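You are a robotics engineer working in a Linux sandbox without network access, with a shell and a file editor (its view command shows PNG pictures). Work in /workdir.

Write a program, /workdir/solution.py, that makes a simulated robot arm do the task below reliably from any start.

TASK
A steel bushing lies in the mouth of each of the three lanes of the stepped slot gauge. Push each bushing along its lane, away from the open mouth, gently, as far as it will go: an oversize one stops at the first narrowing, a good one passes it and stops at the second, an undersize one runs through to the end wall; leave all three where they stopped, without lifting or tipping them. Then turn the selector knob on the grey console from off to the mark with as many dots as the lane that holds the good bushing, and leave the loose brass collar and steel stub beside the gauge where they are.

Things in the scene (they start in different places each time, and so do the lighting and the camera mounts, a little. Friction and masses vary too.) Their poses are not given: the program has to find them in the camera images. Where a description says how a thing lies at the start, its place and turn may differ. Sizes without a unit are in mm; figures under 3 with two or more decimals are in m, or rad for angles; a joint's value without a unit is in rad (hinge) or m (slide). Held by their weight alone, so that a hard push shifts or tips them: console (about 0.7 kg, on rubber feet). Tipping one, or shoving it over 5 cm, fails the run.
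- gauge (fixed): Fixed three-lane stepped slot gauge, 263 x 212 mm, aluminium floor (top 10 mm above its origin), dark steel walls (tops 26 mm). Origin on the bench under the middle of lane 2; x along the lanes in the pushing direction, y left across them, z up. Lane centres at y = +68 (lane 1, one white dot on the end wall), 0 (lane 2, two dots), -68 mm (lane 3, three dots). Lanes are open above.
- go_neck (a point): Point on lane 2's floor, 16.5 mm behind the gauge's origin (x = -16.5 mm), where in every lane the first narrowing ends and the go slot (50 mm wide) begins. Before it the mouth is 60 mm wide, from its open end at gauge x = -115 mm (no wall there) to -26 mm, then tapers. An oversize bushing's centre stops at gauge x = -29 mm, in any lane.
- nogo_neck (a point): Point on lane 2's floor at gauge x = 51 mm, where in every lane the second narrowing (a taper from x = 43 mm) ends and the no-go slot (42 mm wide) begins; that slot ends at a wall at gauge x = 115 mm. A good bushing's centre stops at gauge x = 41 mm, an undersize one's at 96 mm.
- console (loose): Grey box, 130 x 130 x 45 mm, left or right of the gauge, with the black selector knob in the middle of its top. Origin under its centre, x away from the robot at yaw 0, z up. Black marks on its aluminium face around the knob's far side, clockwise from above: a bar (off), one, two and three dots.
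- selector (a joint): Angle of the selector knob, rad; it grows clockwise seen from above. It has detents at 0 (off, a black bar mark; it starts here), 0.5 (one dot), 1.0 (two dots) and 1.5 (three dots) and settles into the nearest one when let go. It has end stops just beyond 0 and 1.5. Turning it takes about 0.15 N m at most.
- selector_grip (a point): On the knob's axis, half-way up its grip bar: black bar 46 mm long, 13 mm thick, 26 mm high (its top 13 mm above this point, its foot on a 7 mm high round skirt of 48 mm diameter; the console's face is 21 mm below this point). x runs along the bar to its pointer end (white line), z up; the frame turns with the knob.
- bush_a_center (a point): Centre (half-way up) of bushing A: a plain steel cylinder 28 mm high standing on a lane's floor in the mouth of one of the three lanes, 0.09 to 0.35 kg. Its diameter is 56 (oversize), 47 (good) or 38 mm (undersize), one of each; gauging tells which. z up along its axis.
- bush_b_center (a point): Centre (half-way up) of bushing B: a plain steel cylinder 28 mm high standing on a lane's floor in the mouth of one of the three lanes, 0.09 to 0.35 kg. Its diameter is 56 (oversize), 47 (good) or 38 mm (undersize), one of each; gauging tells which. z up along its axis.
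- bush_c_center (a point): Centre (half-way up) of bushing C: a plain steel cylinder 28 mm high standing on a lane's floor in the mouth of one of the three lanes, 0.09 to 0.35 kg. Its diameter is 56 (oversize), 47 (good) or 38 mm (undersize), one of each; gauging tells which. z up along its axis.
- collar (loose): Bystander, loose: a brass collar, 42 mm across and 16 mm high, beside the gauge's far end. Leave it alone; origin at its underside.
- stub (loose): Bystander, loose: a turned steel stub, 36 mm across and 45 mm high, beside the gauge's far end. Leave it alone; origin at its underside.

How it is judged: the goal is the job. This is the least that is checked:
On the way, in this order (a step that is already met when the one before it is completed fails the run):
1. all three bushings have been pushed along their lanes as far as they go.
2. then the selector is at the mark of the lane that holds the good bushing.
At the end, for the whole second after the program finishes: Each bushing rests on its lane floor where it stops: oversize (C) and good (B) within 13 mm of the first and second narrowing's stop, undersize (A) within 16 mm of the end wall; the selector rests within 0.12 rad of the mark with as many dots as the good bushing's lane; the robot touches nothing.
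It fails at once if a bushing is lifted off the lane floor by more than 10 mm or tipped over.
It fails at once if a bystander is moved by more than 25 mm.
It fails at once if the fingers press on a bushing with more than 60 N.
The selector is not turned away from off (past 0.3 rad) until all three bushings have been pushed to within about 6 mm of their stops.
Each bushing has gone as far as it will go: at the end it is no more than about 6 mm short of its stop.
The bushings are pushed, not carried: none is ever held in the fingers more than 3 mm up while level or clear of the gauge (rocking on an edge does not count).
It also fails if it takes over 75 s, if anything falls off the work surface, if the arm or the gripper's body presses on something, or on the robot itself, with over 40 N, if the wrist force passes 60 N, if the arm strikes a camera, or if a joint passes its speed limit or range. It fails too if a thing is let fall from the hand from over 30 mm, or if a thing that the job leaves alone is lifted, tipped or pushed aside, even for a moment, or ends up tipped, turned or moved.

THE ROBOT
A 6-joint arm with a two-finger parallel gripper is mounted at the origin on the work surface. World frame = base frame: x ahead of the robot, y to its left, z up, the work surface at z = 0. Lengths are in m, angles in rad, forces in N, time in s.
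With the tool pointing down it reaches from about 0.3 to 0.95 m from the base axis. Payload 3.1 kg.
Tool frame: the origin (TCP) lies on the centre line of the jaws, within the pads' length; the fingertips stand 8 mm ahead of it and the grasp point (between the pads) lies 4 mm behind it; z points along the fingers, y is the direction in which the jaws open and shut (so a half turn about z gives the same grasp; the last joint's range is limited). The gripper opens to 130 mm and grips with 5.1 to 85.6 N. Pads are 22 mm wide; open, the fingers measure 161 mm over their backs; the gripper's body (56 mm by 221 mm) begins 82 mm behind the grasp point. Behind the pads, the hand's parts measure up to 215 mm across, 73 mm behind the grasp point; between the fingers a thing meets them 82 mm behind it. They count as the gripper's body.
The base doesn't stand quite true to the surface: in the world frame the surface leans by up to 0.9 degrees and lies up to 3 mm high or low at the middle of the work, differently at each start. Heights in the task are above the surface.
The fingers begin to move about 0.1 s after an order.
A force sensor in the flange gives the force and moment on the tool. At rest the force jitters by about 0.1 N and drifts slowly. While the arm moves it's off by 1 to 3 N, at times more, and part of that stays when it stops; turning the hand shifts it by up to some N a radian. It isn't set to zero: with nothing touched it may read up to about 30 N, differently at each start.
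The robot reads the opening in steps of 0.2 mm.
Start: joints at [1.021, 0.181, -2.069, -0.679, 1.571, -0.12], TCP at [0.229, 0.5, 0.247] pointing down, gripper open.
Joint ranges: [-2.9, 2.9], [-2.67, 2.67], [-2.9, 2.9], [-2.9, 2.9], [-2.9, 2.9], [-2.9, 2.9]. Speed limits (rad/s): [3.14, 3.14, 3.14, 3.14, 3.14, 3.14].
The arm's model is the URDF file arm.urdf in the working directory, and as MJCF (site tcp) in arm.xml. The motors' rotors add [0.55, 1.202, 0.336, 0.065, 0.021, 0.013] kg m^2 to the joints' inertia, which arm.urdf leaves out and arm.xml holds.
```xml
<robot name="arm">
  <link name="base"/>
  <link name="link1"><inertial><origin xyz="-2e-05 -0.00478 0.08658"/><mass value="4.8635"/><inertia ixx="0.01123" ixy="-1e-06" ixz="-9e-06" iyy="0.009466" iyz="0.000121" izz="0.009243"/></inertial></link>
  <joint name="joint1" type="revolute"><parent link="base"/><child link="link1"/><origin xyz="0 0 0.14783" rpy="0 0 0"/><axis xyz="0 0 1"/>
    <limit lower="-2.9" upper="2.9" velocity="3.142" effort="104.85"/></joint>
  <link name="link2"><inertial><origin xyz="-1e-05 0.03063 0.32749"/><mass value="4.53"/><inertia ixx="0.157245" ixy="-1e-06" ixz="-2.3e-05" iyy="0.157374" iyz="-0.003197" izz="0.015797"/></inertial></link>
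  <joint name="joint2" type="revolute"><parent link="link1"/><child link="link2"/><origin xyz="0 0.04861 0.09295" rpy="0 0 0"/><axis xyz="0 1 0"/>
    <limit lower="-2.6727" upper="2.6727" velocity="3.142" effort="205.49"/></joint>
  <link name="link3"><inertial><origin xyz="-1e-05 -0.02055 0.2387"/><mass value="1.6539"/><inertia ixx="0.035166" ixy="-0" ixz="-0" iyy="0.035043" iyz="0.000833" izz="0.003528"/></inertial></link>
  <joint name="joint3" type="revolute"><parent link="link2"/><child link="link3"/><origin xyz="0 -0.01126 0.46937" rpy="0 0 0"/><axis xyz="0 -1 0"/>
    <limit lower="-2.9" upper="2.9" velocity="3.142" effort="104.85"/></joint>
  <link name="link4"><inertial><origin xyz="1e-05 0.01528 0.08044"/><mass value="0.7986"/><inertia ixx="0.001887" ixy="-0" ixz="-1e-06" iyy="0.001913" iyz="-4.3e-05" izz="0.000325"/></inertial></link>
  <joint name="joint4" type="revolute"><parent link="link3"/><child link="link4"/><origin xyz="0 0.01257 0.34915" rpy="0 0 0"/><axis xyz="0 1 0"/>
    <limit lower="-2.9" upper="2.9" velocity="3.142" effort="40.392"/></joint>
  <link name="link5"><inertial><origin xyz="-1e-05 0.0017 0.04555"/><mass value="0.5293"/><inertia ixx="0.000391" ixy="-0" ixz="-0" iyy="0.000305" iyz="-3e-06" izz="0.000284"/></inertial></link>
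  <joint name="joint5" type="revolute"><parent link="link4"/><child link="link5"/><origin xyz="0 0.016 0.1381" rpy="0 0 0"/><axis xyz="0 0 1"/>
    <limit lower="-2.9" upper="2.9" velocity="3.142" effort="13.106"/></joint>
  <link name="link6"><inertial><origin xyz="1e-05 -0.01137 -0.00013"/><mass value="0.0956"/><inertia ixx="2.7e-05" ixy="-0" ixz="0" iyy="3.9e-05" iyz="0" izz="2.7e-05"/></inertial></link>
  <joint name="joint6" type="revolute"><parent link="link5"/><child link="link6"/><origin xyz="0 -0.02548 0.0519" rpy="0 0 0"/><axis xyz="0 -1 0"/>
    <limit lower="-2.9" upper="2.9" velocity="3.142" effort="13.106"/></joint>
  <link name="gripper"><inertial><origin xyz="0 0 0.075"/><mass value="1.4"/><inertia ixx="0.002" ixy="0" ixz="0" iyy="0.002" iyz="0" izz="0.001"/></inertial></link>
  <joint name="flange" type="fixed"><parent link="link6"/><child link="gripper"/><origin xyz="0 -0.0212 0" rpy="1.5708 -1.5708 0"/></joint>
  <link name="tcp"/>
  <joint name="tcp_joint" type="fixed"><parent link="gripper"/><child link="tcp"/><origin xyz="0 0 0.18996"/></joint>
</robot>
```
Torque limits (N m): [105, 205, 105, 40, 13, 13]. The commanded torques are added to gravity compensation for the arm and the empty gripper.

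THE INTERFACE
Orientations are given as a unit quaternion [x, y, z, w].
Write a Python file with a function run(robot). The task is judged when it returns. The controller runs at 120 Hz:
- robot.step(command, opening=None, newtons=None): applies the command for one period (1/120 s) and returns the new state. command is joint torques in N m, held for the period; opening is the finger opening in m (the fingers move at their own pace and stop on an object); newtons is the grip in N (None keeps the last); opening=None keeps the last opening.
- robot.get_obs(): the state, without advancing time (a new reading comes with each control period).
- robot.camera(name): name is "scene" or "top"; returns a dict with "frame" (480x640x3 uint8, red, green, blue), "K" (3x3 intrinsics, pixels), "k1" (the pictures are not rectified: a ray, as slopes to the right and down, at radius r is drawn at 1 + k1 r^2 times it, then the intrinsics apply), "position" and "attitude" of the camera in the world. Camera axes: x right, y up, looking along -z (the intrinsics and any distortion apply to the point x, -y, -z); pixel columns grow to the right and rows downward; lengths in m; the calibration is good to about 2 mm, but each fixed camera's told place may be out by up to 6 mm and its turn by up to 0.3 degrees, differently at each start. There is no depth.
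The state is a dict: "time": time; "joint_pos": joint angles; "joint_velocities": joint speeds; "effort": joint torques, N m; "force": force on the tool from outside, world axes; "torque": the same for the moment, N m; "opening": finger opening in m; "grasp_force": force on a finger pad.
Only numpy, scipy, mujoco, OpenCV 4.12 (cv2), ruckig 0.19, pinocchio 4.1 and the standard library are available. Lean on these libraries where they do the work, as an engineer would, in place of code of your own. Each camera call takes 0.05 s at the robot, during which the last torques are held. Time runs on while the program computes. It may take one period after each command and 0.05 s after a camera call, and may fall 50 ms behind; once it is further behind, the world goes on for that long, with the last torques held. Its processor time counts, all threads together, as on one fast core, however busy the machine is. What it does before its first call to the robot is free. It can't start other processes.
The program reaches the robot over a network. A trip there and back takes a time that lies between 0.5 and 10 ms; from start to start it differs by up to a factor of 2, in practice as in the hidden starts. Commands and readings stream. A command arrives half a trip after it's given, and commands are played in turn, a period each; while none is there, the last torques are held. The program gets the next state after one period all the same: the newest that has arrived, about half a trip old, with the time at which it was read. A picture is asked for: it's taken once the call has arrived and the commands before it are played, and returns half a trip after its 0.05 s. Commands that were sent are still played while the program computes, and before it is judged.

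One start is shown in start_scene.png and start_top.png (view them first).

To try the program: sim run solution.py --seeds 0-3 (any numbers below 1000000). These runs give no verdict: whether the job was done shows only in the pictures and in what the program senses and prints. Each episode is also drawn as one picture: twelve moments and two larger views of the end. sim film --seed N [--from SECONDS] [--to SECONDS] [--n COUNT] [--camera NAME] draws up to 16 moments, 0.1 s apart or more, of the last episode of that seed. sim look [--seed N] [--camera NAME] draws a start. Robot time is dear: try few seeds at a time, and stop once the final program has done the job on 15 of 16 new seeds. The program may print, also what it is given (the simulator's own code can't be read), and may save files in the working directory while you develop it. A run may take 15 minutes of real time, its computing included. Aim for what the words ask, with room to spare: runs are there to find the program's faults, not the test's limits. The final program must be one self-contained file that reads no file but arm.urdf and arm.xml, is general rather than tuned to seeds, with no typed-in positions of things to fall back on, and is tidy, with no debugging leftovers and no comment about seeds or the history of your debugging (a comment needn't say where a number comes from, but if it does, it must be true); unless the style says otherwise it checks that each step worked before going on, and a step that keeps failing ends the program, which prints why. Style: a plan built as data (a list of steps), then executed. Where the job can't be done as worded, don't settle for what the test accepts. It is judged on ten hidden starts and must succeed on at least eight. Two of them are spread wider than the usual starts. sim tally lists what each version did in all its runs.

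View /workdir/start_scene.png

View /workdir/start_top.png

```bash
cd /workdir; ls -la; cat arm.xml; sim --help; sim run --help; sim look --help; nproc
```

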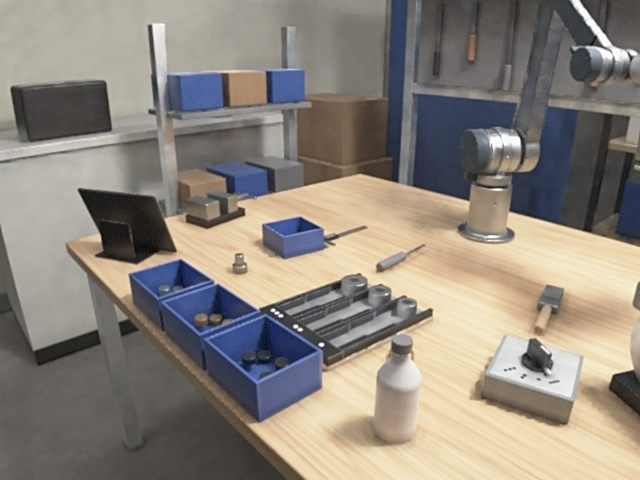

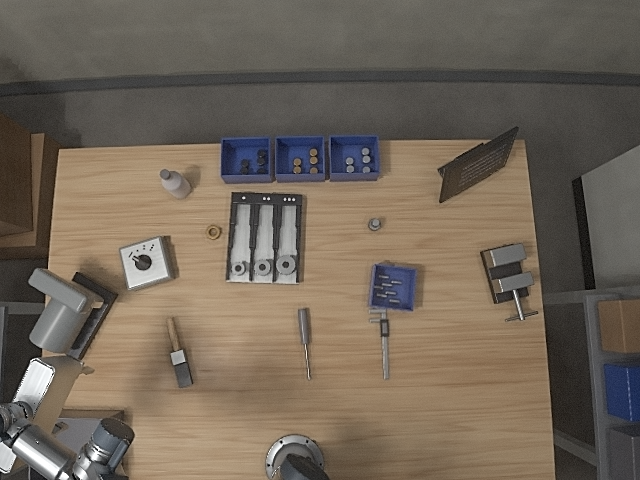

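```text
total 872
drwxr-xr-x  3 agent agent   4096 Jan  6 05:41 .
drwxr-xr-x 23 root  root    4096 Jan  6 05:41 ..
-rw-r--r--  1 agent agent   3044 Jan  1  1970 arm.urdf
-rw-r--r--  1 agent agent   2080 Jan  1  1970 arm.xml
drwxr-xr-x  2 agent agent   4096 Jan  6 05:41 pics
-rw-r--r--  1 agent agent 430825 Jan  1  1970 start_scene.png
-rw-r--r--  1 agent agent 436409 Jan  1  1970 start_top.png
<mujoco model="arm">
  <compiler angle="radian" eulerseq="XYZ"/>
  <worldbody>
    <body name="link1" pos="0 0 0.14783" euler="0 0 0">
      <joint name="joint1" axis="0 0 1" range="-2.9 2.9" armature="0.55"/>
      <inertial pos="-2e-05 -0.00478 0.08658" mass="4.8635" fullinertia="0.01123 0.009466 0.009243 -1e-06 -9e-06 0.000121"/>
      <body name="link2" pos="0 0.04861 0.09295" euler="0 0 0">
        <joint name="joint2" axis="0 1 0" range="-2.6727 2.6727" armature="1.2"/>
        <inertial pos="-1e-05 0.03063 0.32749" mass="4.53" fullinertia="0.157245 0.157374 0.015797 -1e-06 -2.3e-05 -0.003197"/>
        <body name="link3" pos="0 -0.01126 0.46937" euler="0 0 0">
          <joint name="joint3" axis="0 -1 0" range="-2.9 2.9" armature="0.336"/>
          <inertial pos="-1e-05 -0.02055 0.2387" mass="1.6539" fullinertia="0.035166 0.035043 0.003528 -0 -0 0.000833"/>
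          <body name="link4" pos="0 0.01257 0.34915" euler="0 0 0">
            <joint name="joint4" axis="0 1 0" range="-2.9 2.9" armature="0.0649"/>
            <inertial pos="1e-05 0.01528 0.08044" mass="0.7986" fullinertia="0.001887 0.001913 0.000325 -0 -1e-06 -4.3e-05"/>
            <body name="link5" pos="0 0.016 0.1381" euler="0 0 0">
              <joint name="joint5" axis="0 0 1" range="-2.9 2.9" armature="0.021"/>
              <inertial pos="-1e-05 0.0017 0.04555" mass="0.5293" fullinertia="0.000391 0.000305 0.000284 -0 -0 -3e-06"/>
              <body name="link6" pos="0 -0.02548 0.0519" euler="0 0 0">
                <joint name="joint6" axis="0 -1 0" range="-2.9 2.9" armature="0.0128"/>
                <inertial pos="1e-05 -0.01137 -0.00013" mass="0.0956" fullinertia="2.7e-05 3.9e-05 2.7e-05 -0 0 0"/>
                <body name="gripper" pos="0 -0.0212 0" euler="1.5708 -1.5708 0">
                  <inertial pos="0 0 0.075" mass="1.4" diaginertia="0.002 0.002 0.001"/>
                  <site name="tcp" pos="0 0 0.18996"/>
                </body>
              </body>
            </body>
          </body>
        </body>
      </body>
    </body>
  </worldbody>
</mujoco>usage: sim [-h] {run,look,film,tally} ...

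positional arguments:
  {run,look,film,tally}

options:
  -h, --help            show this help message and exit
usage: sim run [-h] [--seeds SEEDS] [--film] program

positional arguments:
  program

options:
  -h, --help     show this help message and exit
  --seeds SEEDS
  --film
usage: sim look [-h] [--seed SEED] [--camera CAMERA]

options:
  -h, --help       show this help message and exit
  --seed SEED
  --camera CAMERA
4
```

```bash
cd /workdir; sim tally; sim look --seed 1; sim look --seed 1 --camera top; ls -la pics; python -c "
import cv2,glob
for f in glob.glob('pics/*'): print(f,cv2.imread(f).shape)"; sim film --help
```

```text
no runs yet
picture: /workdir/pics/look_1.png
picture: /workdir/pics/look_2.png
total 856
drwxr-xr-x 2 agent agent   4096 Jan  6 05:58 .
drwxr-xr-x 3 agent agent   4096 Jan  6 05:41 ..
-rw-r--r-- 1 agent agent 432803 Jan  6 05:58 look_1.png
-rw-r--r-- 1 agent agent 430240 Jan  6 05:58 look_2.png
pics/look_1.png (480, 640, 3)
pics/look_2.png (480, 640, 3)
usage: sim film [-h] [--seed SEED] [--from START] [--to STOP] [--n N]
                [--camera CAMERA]

options:
  -h, --help       show this help message and exit
  --seed SEED
  --from START
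  --to STOP
  --n N
  --camera CAMERA
```

```bash
cd /workdir; mkdir -p dev data; cat > dev/capture.py <<'E'
import numpy as np, pickle, os, time
def run(robot):
    o=robot.get_obs()
    d={'obs':o,'top':[robot.camera('top') for _ in range(3)],'scene':[robot.camera('scene') for _ in range(3)]}
    n=len([f for f in os.listdir('data') if f.startswith('cap')])
    tag='%08x'%(hash(tuple(d['top'][0]['position']))&0xffffffff)
    pickle.dump(d,open('data/cap_%s.pkl'%tag,'wb'))
    print(tag,o,robot.get_obs())
    for c in('top','scene'): print({k:v for k,v in d[c][0].items() if k!='frame'})
E
time sim run dev/capture.py --seeds 0-3; ls data pics
```

```text
seed 0: ran (1.62 s)
  peaks (forces smoothed over 0.04 s; joint_speed as a share of its limit): {'wrist_N': 1.86, 'joint_speed': 0.01}
  printed:
    88ab98db {'time': 0.0, 'joint_pos': array([ 1.02233162,  0.18493001, -2.0735713 , -0.67682447,  1.57317015,
           -0.12008918]), 'joint_velocities': array([ 9.14254018e-04, -5.30196920e-04, -1.84200660e-03, -7.79003049e-04,
           -1.52003042e-03, -6.15130802e-05]), 'effort': array([-6.22254523e-02, -2.20421552e+01,  1.45662146e+01, -4.35476774e+00,
           -4.68147077e-03,  1.86698954e-03]), 'force': array([ 2.44916864,  4.34628747, -7.25700187]), 'torque': array([ 0.10467892, -0.1393833 , -0.04729536]), 'grasp_force': 0.0, 'opening': 0.1305} {'time': 0.3167, 'joint_pos': array([ 1.02238606,  0.18482194, -2.07345207, -0.67693548,  1.57330857,
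           -0.12008411]), 'joint_velocities': array([ 0.00078988, -0.00148883, -0.00052369, -0.00033083, -0.00061705,
           -0.00039335]), 'effort': array([-6.84959128e-02, -2.14686841e+01,  1.47706253e+01, -4.35129484e+00,
           -7.30156841e-03, -3.61880699e-03]), 'force': array([ 2.15882875,  4.17476273, -6.04584544]), 'torque': array([ 0.11441501, -0.14846011, -0.04515343]), 'grasp_force': 0.0, 'opening': 0.1305}
    {'K': array([[411.53284375,   0.        , 317.45011141],
           [  0.        , 411.53284375, 243.28830619],
           [  0.        ,   0.        ,   1.        ]]), 'k1': -0.07675185755204825, 'position': array([ 0.39847036, -0.07969731,  1.19417513]), 'attitude': array([-0.06794234,  0.06378531,  0.70680887, -0.70123925])}
    {'K': array([[484.09322318,   0.        , 314.30157543],
           [  0.        , 484.09322318, 247.53307703],
           [  0.        ,   0.        ,   1.        ]]), 'k1': -0.11467540474348646, 'position': array([1.22136583, 0.6493016 , 0.51360681]), 'attitude': array([0.19294213, 0.49743446, 0.79339167, 0.2930221 ])}
seed 1: ran (1.62 s)
  peaks (forces smoothed over 0.04 s; joint_speed as a share of its limit): {'wrist_N': 1.86, 'joint_speed': 0.01}
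  printed:
    f93bae66 {'time': 0.0, 'joint_pos': array([ 1.02237095,  0.1849232 , -2.07357565, -0.67683376,  1.57337781,
           -0.12006591]), 'joint_velocities': array([-3.43717498e-04,  3.57177795e-04, -1.57598864e-03, -9.20197613e-05,
            1.97702805e-03,  1.52551742e-03]), 'effort': array([-2.56672616e-01, -2.17372039e+01,  1.46870423e+01, -4.36959501e+00,
           -4.08566693e-02,  4.35465800e-03]), 'force': array([ 0.54749486, -4.40084119, -1.87826094]), 'torque': array([-0.03876786,  0.02303955, -0.05199558]), 'grasp_force': 0.0, 'opening': 0.1305} {'time': 0.3167, 'joint_pos': array([ 1.02239888,  0.18480156, -2.07344908, -0.6769443 ,  1.57340156,
           -0.12006642]), 'joint_velocities': array([-0.00144122, -0.0007188 , -0.00061164,  0.00076457, -0.00023848,
            0.00044234]), 'effort': array([-2.61539910e-01, -2.11118003e+01,  1.49210389e+01, -4.37778112e+00,
           -1.45276103e-02,  2.04101626e-03]), 'force': array([ 0.58874171, -3.67056791, -0.45769015]), 'torque': array([-0.01547867,  0.01652564, -0.04222208]), 'grasp_force': 0.0, 'opening': 0.1305}
    {'K': array([[411.53284375,   0.        , 317.45011141],
           [  0.        , 411.53284375, 243.28830619],
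           [  0.        ,   0.        ,   1.        ]]), 'k1': -0.07675185755204825, 'position': array([ 0.39573845, -0.05815618,  1.21515134]), 'attitude': array([-0.06511686,  0.06389725,  0.71122975, -0.69701448])}
    {'K': array([[484.09322318,   0.        , 314.30157543],
           [  0.        , 484.09322318, 247.53307703],
           [  0.        ,   0.        ,   1.        ]]), 'k1': -0.11467540474348646, 'position': array([1.22975804, 0.63253062, 0.45830896]), 'attitude': array([0.20447812, 0.50853036, 0.78132797, 0.29851662])}
seed 2: ran (1.62 s)
  peaks (forces smoothed over 0.04 s; joint_speed as a share of its limit): {'wrist_N': 1.84, 'joint_speed': 0.01}
  printed:
    06382771 {'time': 0.0, 'joint_pos': array([ 1.02119083,  0.18493494, -2.07357031, -0.67682559,  1.57258327,
           -0.12007932]), 'joint_velocities': array([-0.00057027, -0.00077876,  0.00113561,  0.00064347,  0.00109633,
           -0.00139863]), 'effort': array([-1.49390367e-02, -2.21235674e+01,  1.45367185e+01, -4.35097286e+00,
           -2.97924027e-03, -3.31906205e-03]), 'force': array([-0.18634561, -1.46536707, -6.29626351]), 'torque': array([ 0.06000013,  0.08327378, -0.02000381]), 'grasp_force': 0.0, 'opening': 0.1305} {'time': 0.3167, 'joint_pos': array([ 1.0212766 ,  0.1848274 , -2.07345163, -0.67692857,  1.5725894 ,
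           -0.1200848 ]), 'joint_velocities': array([ 0.00049599, -0.00081653, -0.00161624, -0.00101219, -0.00032551,
           -0.00052896]), 'effort': array([-2.01069111e-02, -2.15501249e+01,  1.47336057e+01, -4.35308732e+00,
            2.68957030e-03, -8.72740372e-04]), 'force': array([ 0.12256129, -1.55169037, -5.52520597]), 'torque': array([ 0.08314067,  0.06654973, -0.02543531]), 'grasp_force': 0.0, 'opening': 0.1305}
    {'K': array([[411.53284375,   0.        , 317.45011141],
           [  0.        , 411.53284375, 243.28830619],
           [  0.        ,   0.        ,   1.        ]]), 'k1': -0.07675185755204825, 'position': array([ 0.38887211, -0.0548685 ,  1.21690272]), 'attitude': array([ 0.06248595, -0.07382356, -0.69813725,  0.70940113])}
    {'K': array([[484.09322318,   0.        , 314.30157543],
           [  0.        , 484.09322318, 247.53307703],
           [  0.        ,   0.        ,   1.        ]]), 'k1': -0.11467540474348646, 'position': array([1.23922755, 0.6545695 , 0.49947173]), 'attitude': array([0.18228568, 0.50581912, 0.78719325, 0.3020691 ])}
seed 3: ran (1.61 s)
  peaks (forces smoothed over 0.04 s; joint_speed as a share of its limit): {'wrist_N': 1.88, 'joint_speed': 0.01}
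  printed:
    2f0327a3 {'time': 0.0, 'joint_pos': array([ 1.01938624,  0.18492757, -2.07357514, -0.67682612,  1.56817758,
           -0.12012001]), 'joint_velocities': array([-0.00086958,  0.00094456,  0.00017702,  0.00100337, -0.00036097,
           -0.00096994]), 'effort': array([ 2.78053597e-01, -2.21351639e+01,  1.45304925e+01, -4.34475157e+00,
            5.31360420e-02, -6.63434951e-04]), 'force': array([2.12972849, 0.16579445, 0.53944931]), 'torque': array([-0.00072502, -0.02905969, -0.00813035]), 'grasp_force': 0.0, 'opening': 0.1305} {'time': 0.3083, 'joint_pos': array([ 1.01939918,  0.18478554, -2.07342103, -0.67696457,  1.56818366,
           -0.12011832]), 'joint_velocities': array([-0.00149459, -0.00012098,  0.0008791 ,  0.00122851, -0.00214437,
           -0.00030042]), 'effort': array([ 2.78586736e-01, -2.15742415e+01,  1.47269607e+01, -4.34188464e+00,
            1.03699056e-02, -3.59619912e-03]), 'force': array([2.11760829, 0.75011489, 1.9561364 ]), 'torque': array([ 0.04762774, -0.0422538 , -0.01601359]), 'grasp_force': 0.0, 'opening': 0.1305}
    {'K': array([[411.53284375,   0.        , 317.45011141],
           [  0.        , 411.53284375, 243.28830619],
           [  0.        ,   0.        ,   1.        ]]), 'k1': -0.07675185755204825, 'position': array([ 0.38700964, -0.06424821,  1.21339531]), 'attitude': array([ 0.06627266, -0.05745269, -0.6964689 ,  0.71220657])}
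    {'K': array([[484.09322318,   0.        , 314.30157543],
           [  0.        , 484.09322318, 247.53307703],
           [  0.        ,   0.        ,   1.        ]]), 'k1': -0.11467540474348646, 'position': array([1.23236443, 0.64213715, 0.50230871]), 'attitude': array([0.18331541, 0.50188087, 0.78882958, 0.30374159])}
4 run
data:
cap_06382771.pkl
cap_2f0327a3.pkl
cap_88ab98db.pkl
cap_f93bae66.pkl

pics:
look_1.png
look_2.png

real	0m4.921s
user	0m0.020s
sys	0m0.018s
```

```bash
cd /workdir; sim run dev/capture.py --seeds 4-15 | grep -E "^seed|^    [0-9a-f]{8}" | cut -c1-14 | paste - - ; cat > dev/mosaic.py <<'E'
import pickle,glob,cv2,numpy as np,os
from scipy.spatial.transform import Rotation as R
def proj(c,P):
    p=(P-c['position'])@R.from_quat(c['attitude']).as_matrix()
    x=p[...,0]/-p[...,2]; y=p[...,1]/p[...,2]
    s=1+c['k1']*(x*x+y*y);K=c['K']
    return np.stack([K[0,0]*x*s+K[0,2],K[1,1]*y*s+K[1,2]],-1)
fs=sorted(glob.glob('data/cap*'),key=os.path.getmtime)
ims=[];sc=[]
for f in fs:
    d=pickle.load(open(f,'rb'));c=d['top'][0]
    X,Y=np.meshgrid(np.arange(1.05,0.25,-.0025),np.arange(.62,-.62,-.0025),indexing='ij')
    uv=proj(c,np.stack([X,Y,0*X+.02],-1)).astype('f4')
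    im=cv2.remap(c['frame'],uv,None,cv2.INTER_CUBIC)[...,::-1].copy()
    cv2.putText(im,f[9:17],(5,15),0,.5,(0,0,255),1);ims.append(im)
    sc.append(cv2.resize(d['scene'][0]['frame'][...,::-1],(480,360)))
for n,L in(('m',ims),('s',sc)): cv2.imwrite('pics/%s.png'%n,np.vstack([np.hstack(L[i:i+4]) for i in range(0,16,4)]))
E
python dev/mosaic.py
```

View /workdir/pics/m.png

View /workdir/pics/s.png

```text
seed 4: ran (1	    bfa1e151 {
seed 5: ran (1	    f5307431 {
seed 6: ran (1	    757cce74 {
seed 7: ran (1	    6ba28686 {
seed 8: ran (1	    2a6da0e5 {
seed 9: ran (1	    6f0b577b {
seed 10: ran (	    3762b374 {
seed 11: ran (	    e4c34c26 {
seed 12: ran (	    5c905787 {
seed 13: ran (	    5e0b9e4a {
seed 14: ran (	    3a37a158 {
seed 15: ran (	    e2380388 {
```

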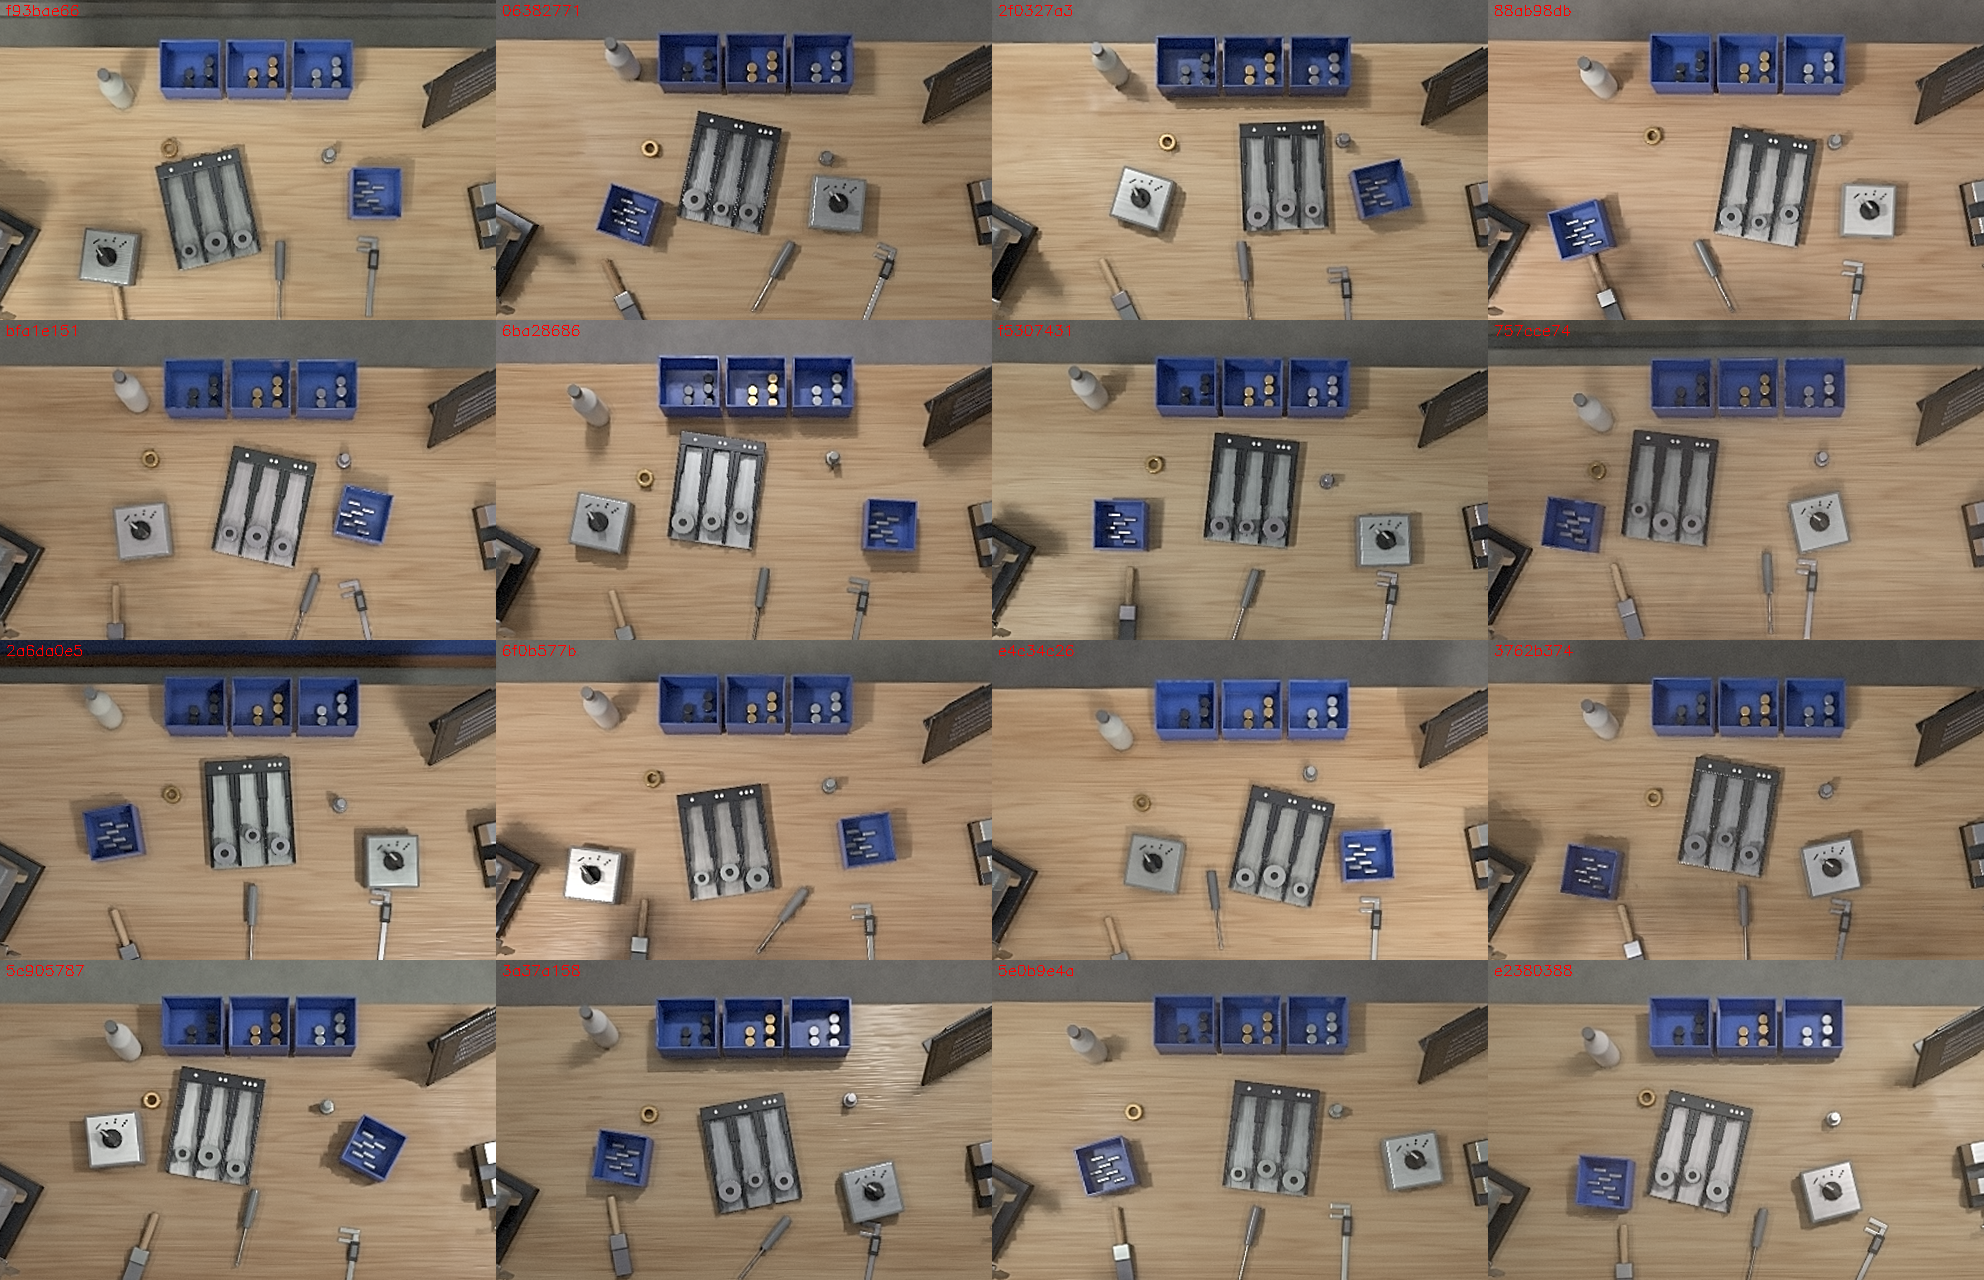

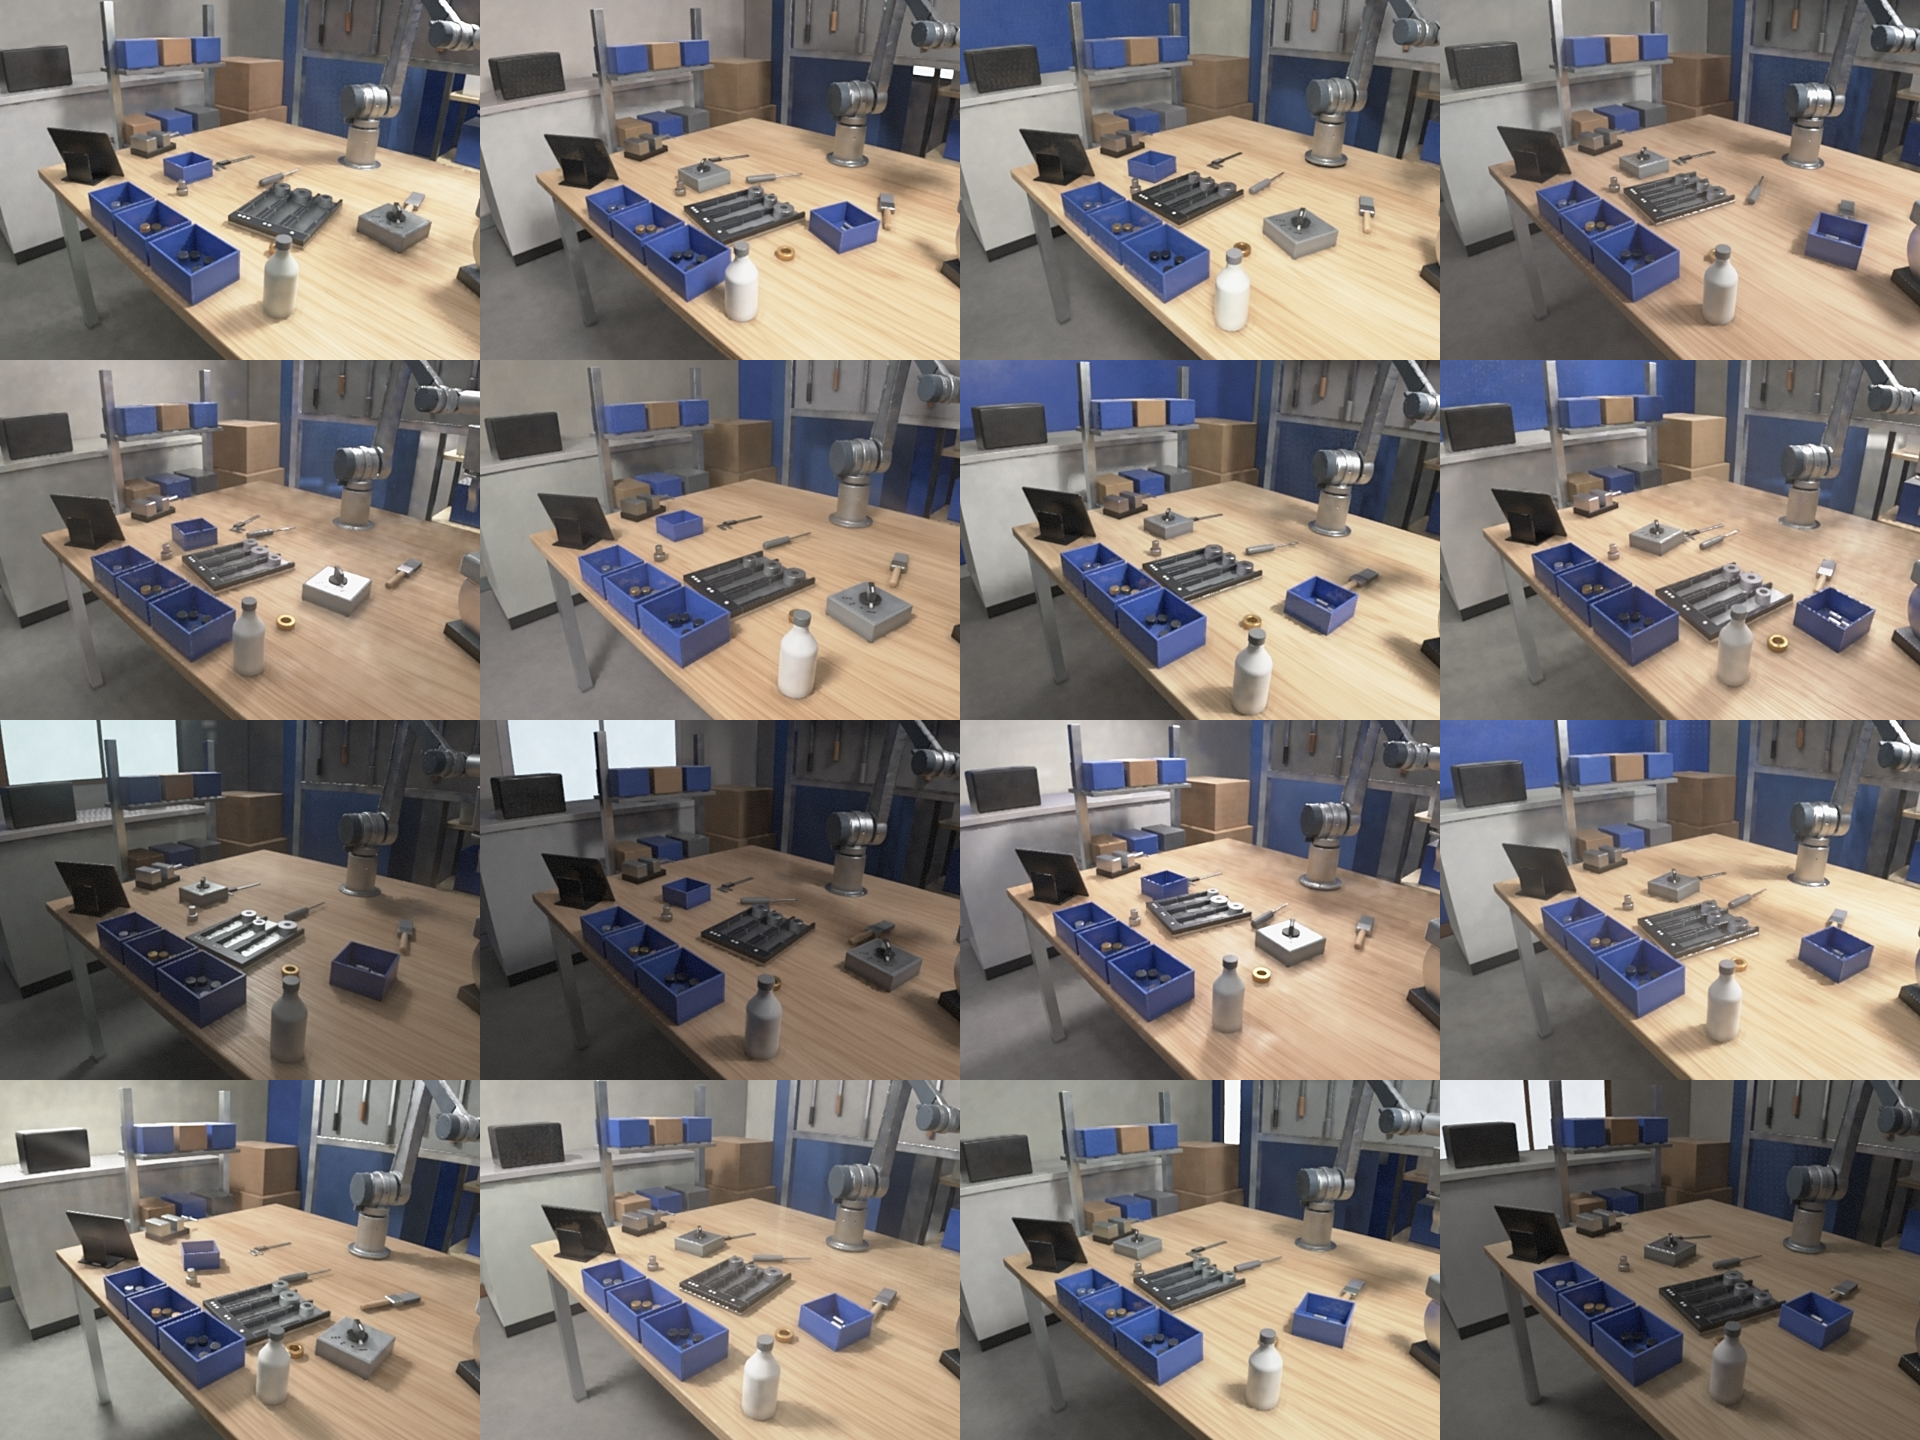

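```bash
cd /workdir; i=0; for t in 88ab98db f93bae66 06382771 2f0327a3 bfa1e151 f5307431 757cce74 6ba28686 2a6da0e5 6f0b577b 3762b374 e4c34c26 5c905787 5e0b9e4a 3a37a158 e2380388; do mv data/cap_$t.pkl data/s$i.pkl; i=$((i+1)); done
cat > dev/zoom.py <<'E'
import pickle,glob,cv2,numpy as np,os
from scipy.spatial.transform import Rotation as R
def proj(c,P):
    p=(P-c['position'])@R.from_quat(c['attitude']).as_matrix()
    x=p[...,0]/-p[...,2]; y=p[...,1]/p[...,2]
    s=1+c['k1']*(x*x+y*y);K=c['K']
    return np.stack([K[0,0]*x*s+K[0,2],K[1,1]*y*s+K[1,2]],-1)
def crop(s,u,v,h,z):
    d=pickle.load(open('data/s%d.pkl'%s,'rb'));c=d['top'][0]
    fr=np.mean([k['frame'] for k in d['top']],0).astype('f4')
    print(np.std(d['top'][0]['frame']*1.-d['top'][1]['frame']))
    x=1.05-v*.0025;y=.62-u*.0025
    X,Y=np.meshgrid(np.linspace(x+h,x-h,640),np.linspace(y+h,y-h,640),indexing='ij')
    return cv2.remap(fr,proj(c,np.stack([X,Y,0*X+z],-1)).astype('f4'),None,cv2.INTER_CUBIC)[...,::-1]
cv2.imwrite('pics/z.png',np.vstack([np.hstack([crop(3,292,176,.16,.026),crop(8,250,172,.16,.026),crop(10,243,176,.16,.026)]),np.hstack([crop(3,150,198,.096,.045),crop(8,392,220,.096,.045),crop(10,344,226,.096,.045)])]))
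E
python dev/zoom.py
```

View /workdir/pics/z.png

```text
3.6704573347270997
4.207200959108366
3.7746647172331844
3.6704573347270997
4.207200959108366
3.7746647172331844
[ WARN:0@0.541] global loadsave.cpp:1063 imwrite_ Unsupported depth image for selected encoder is fallbacked to CV_8U.
```

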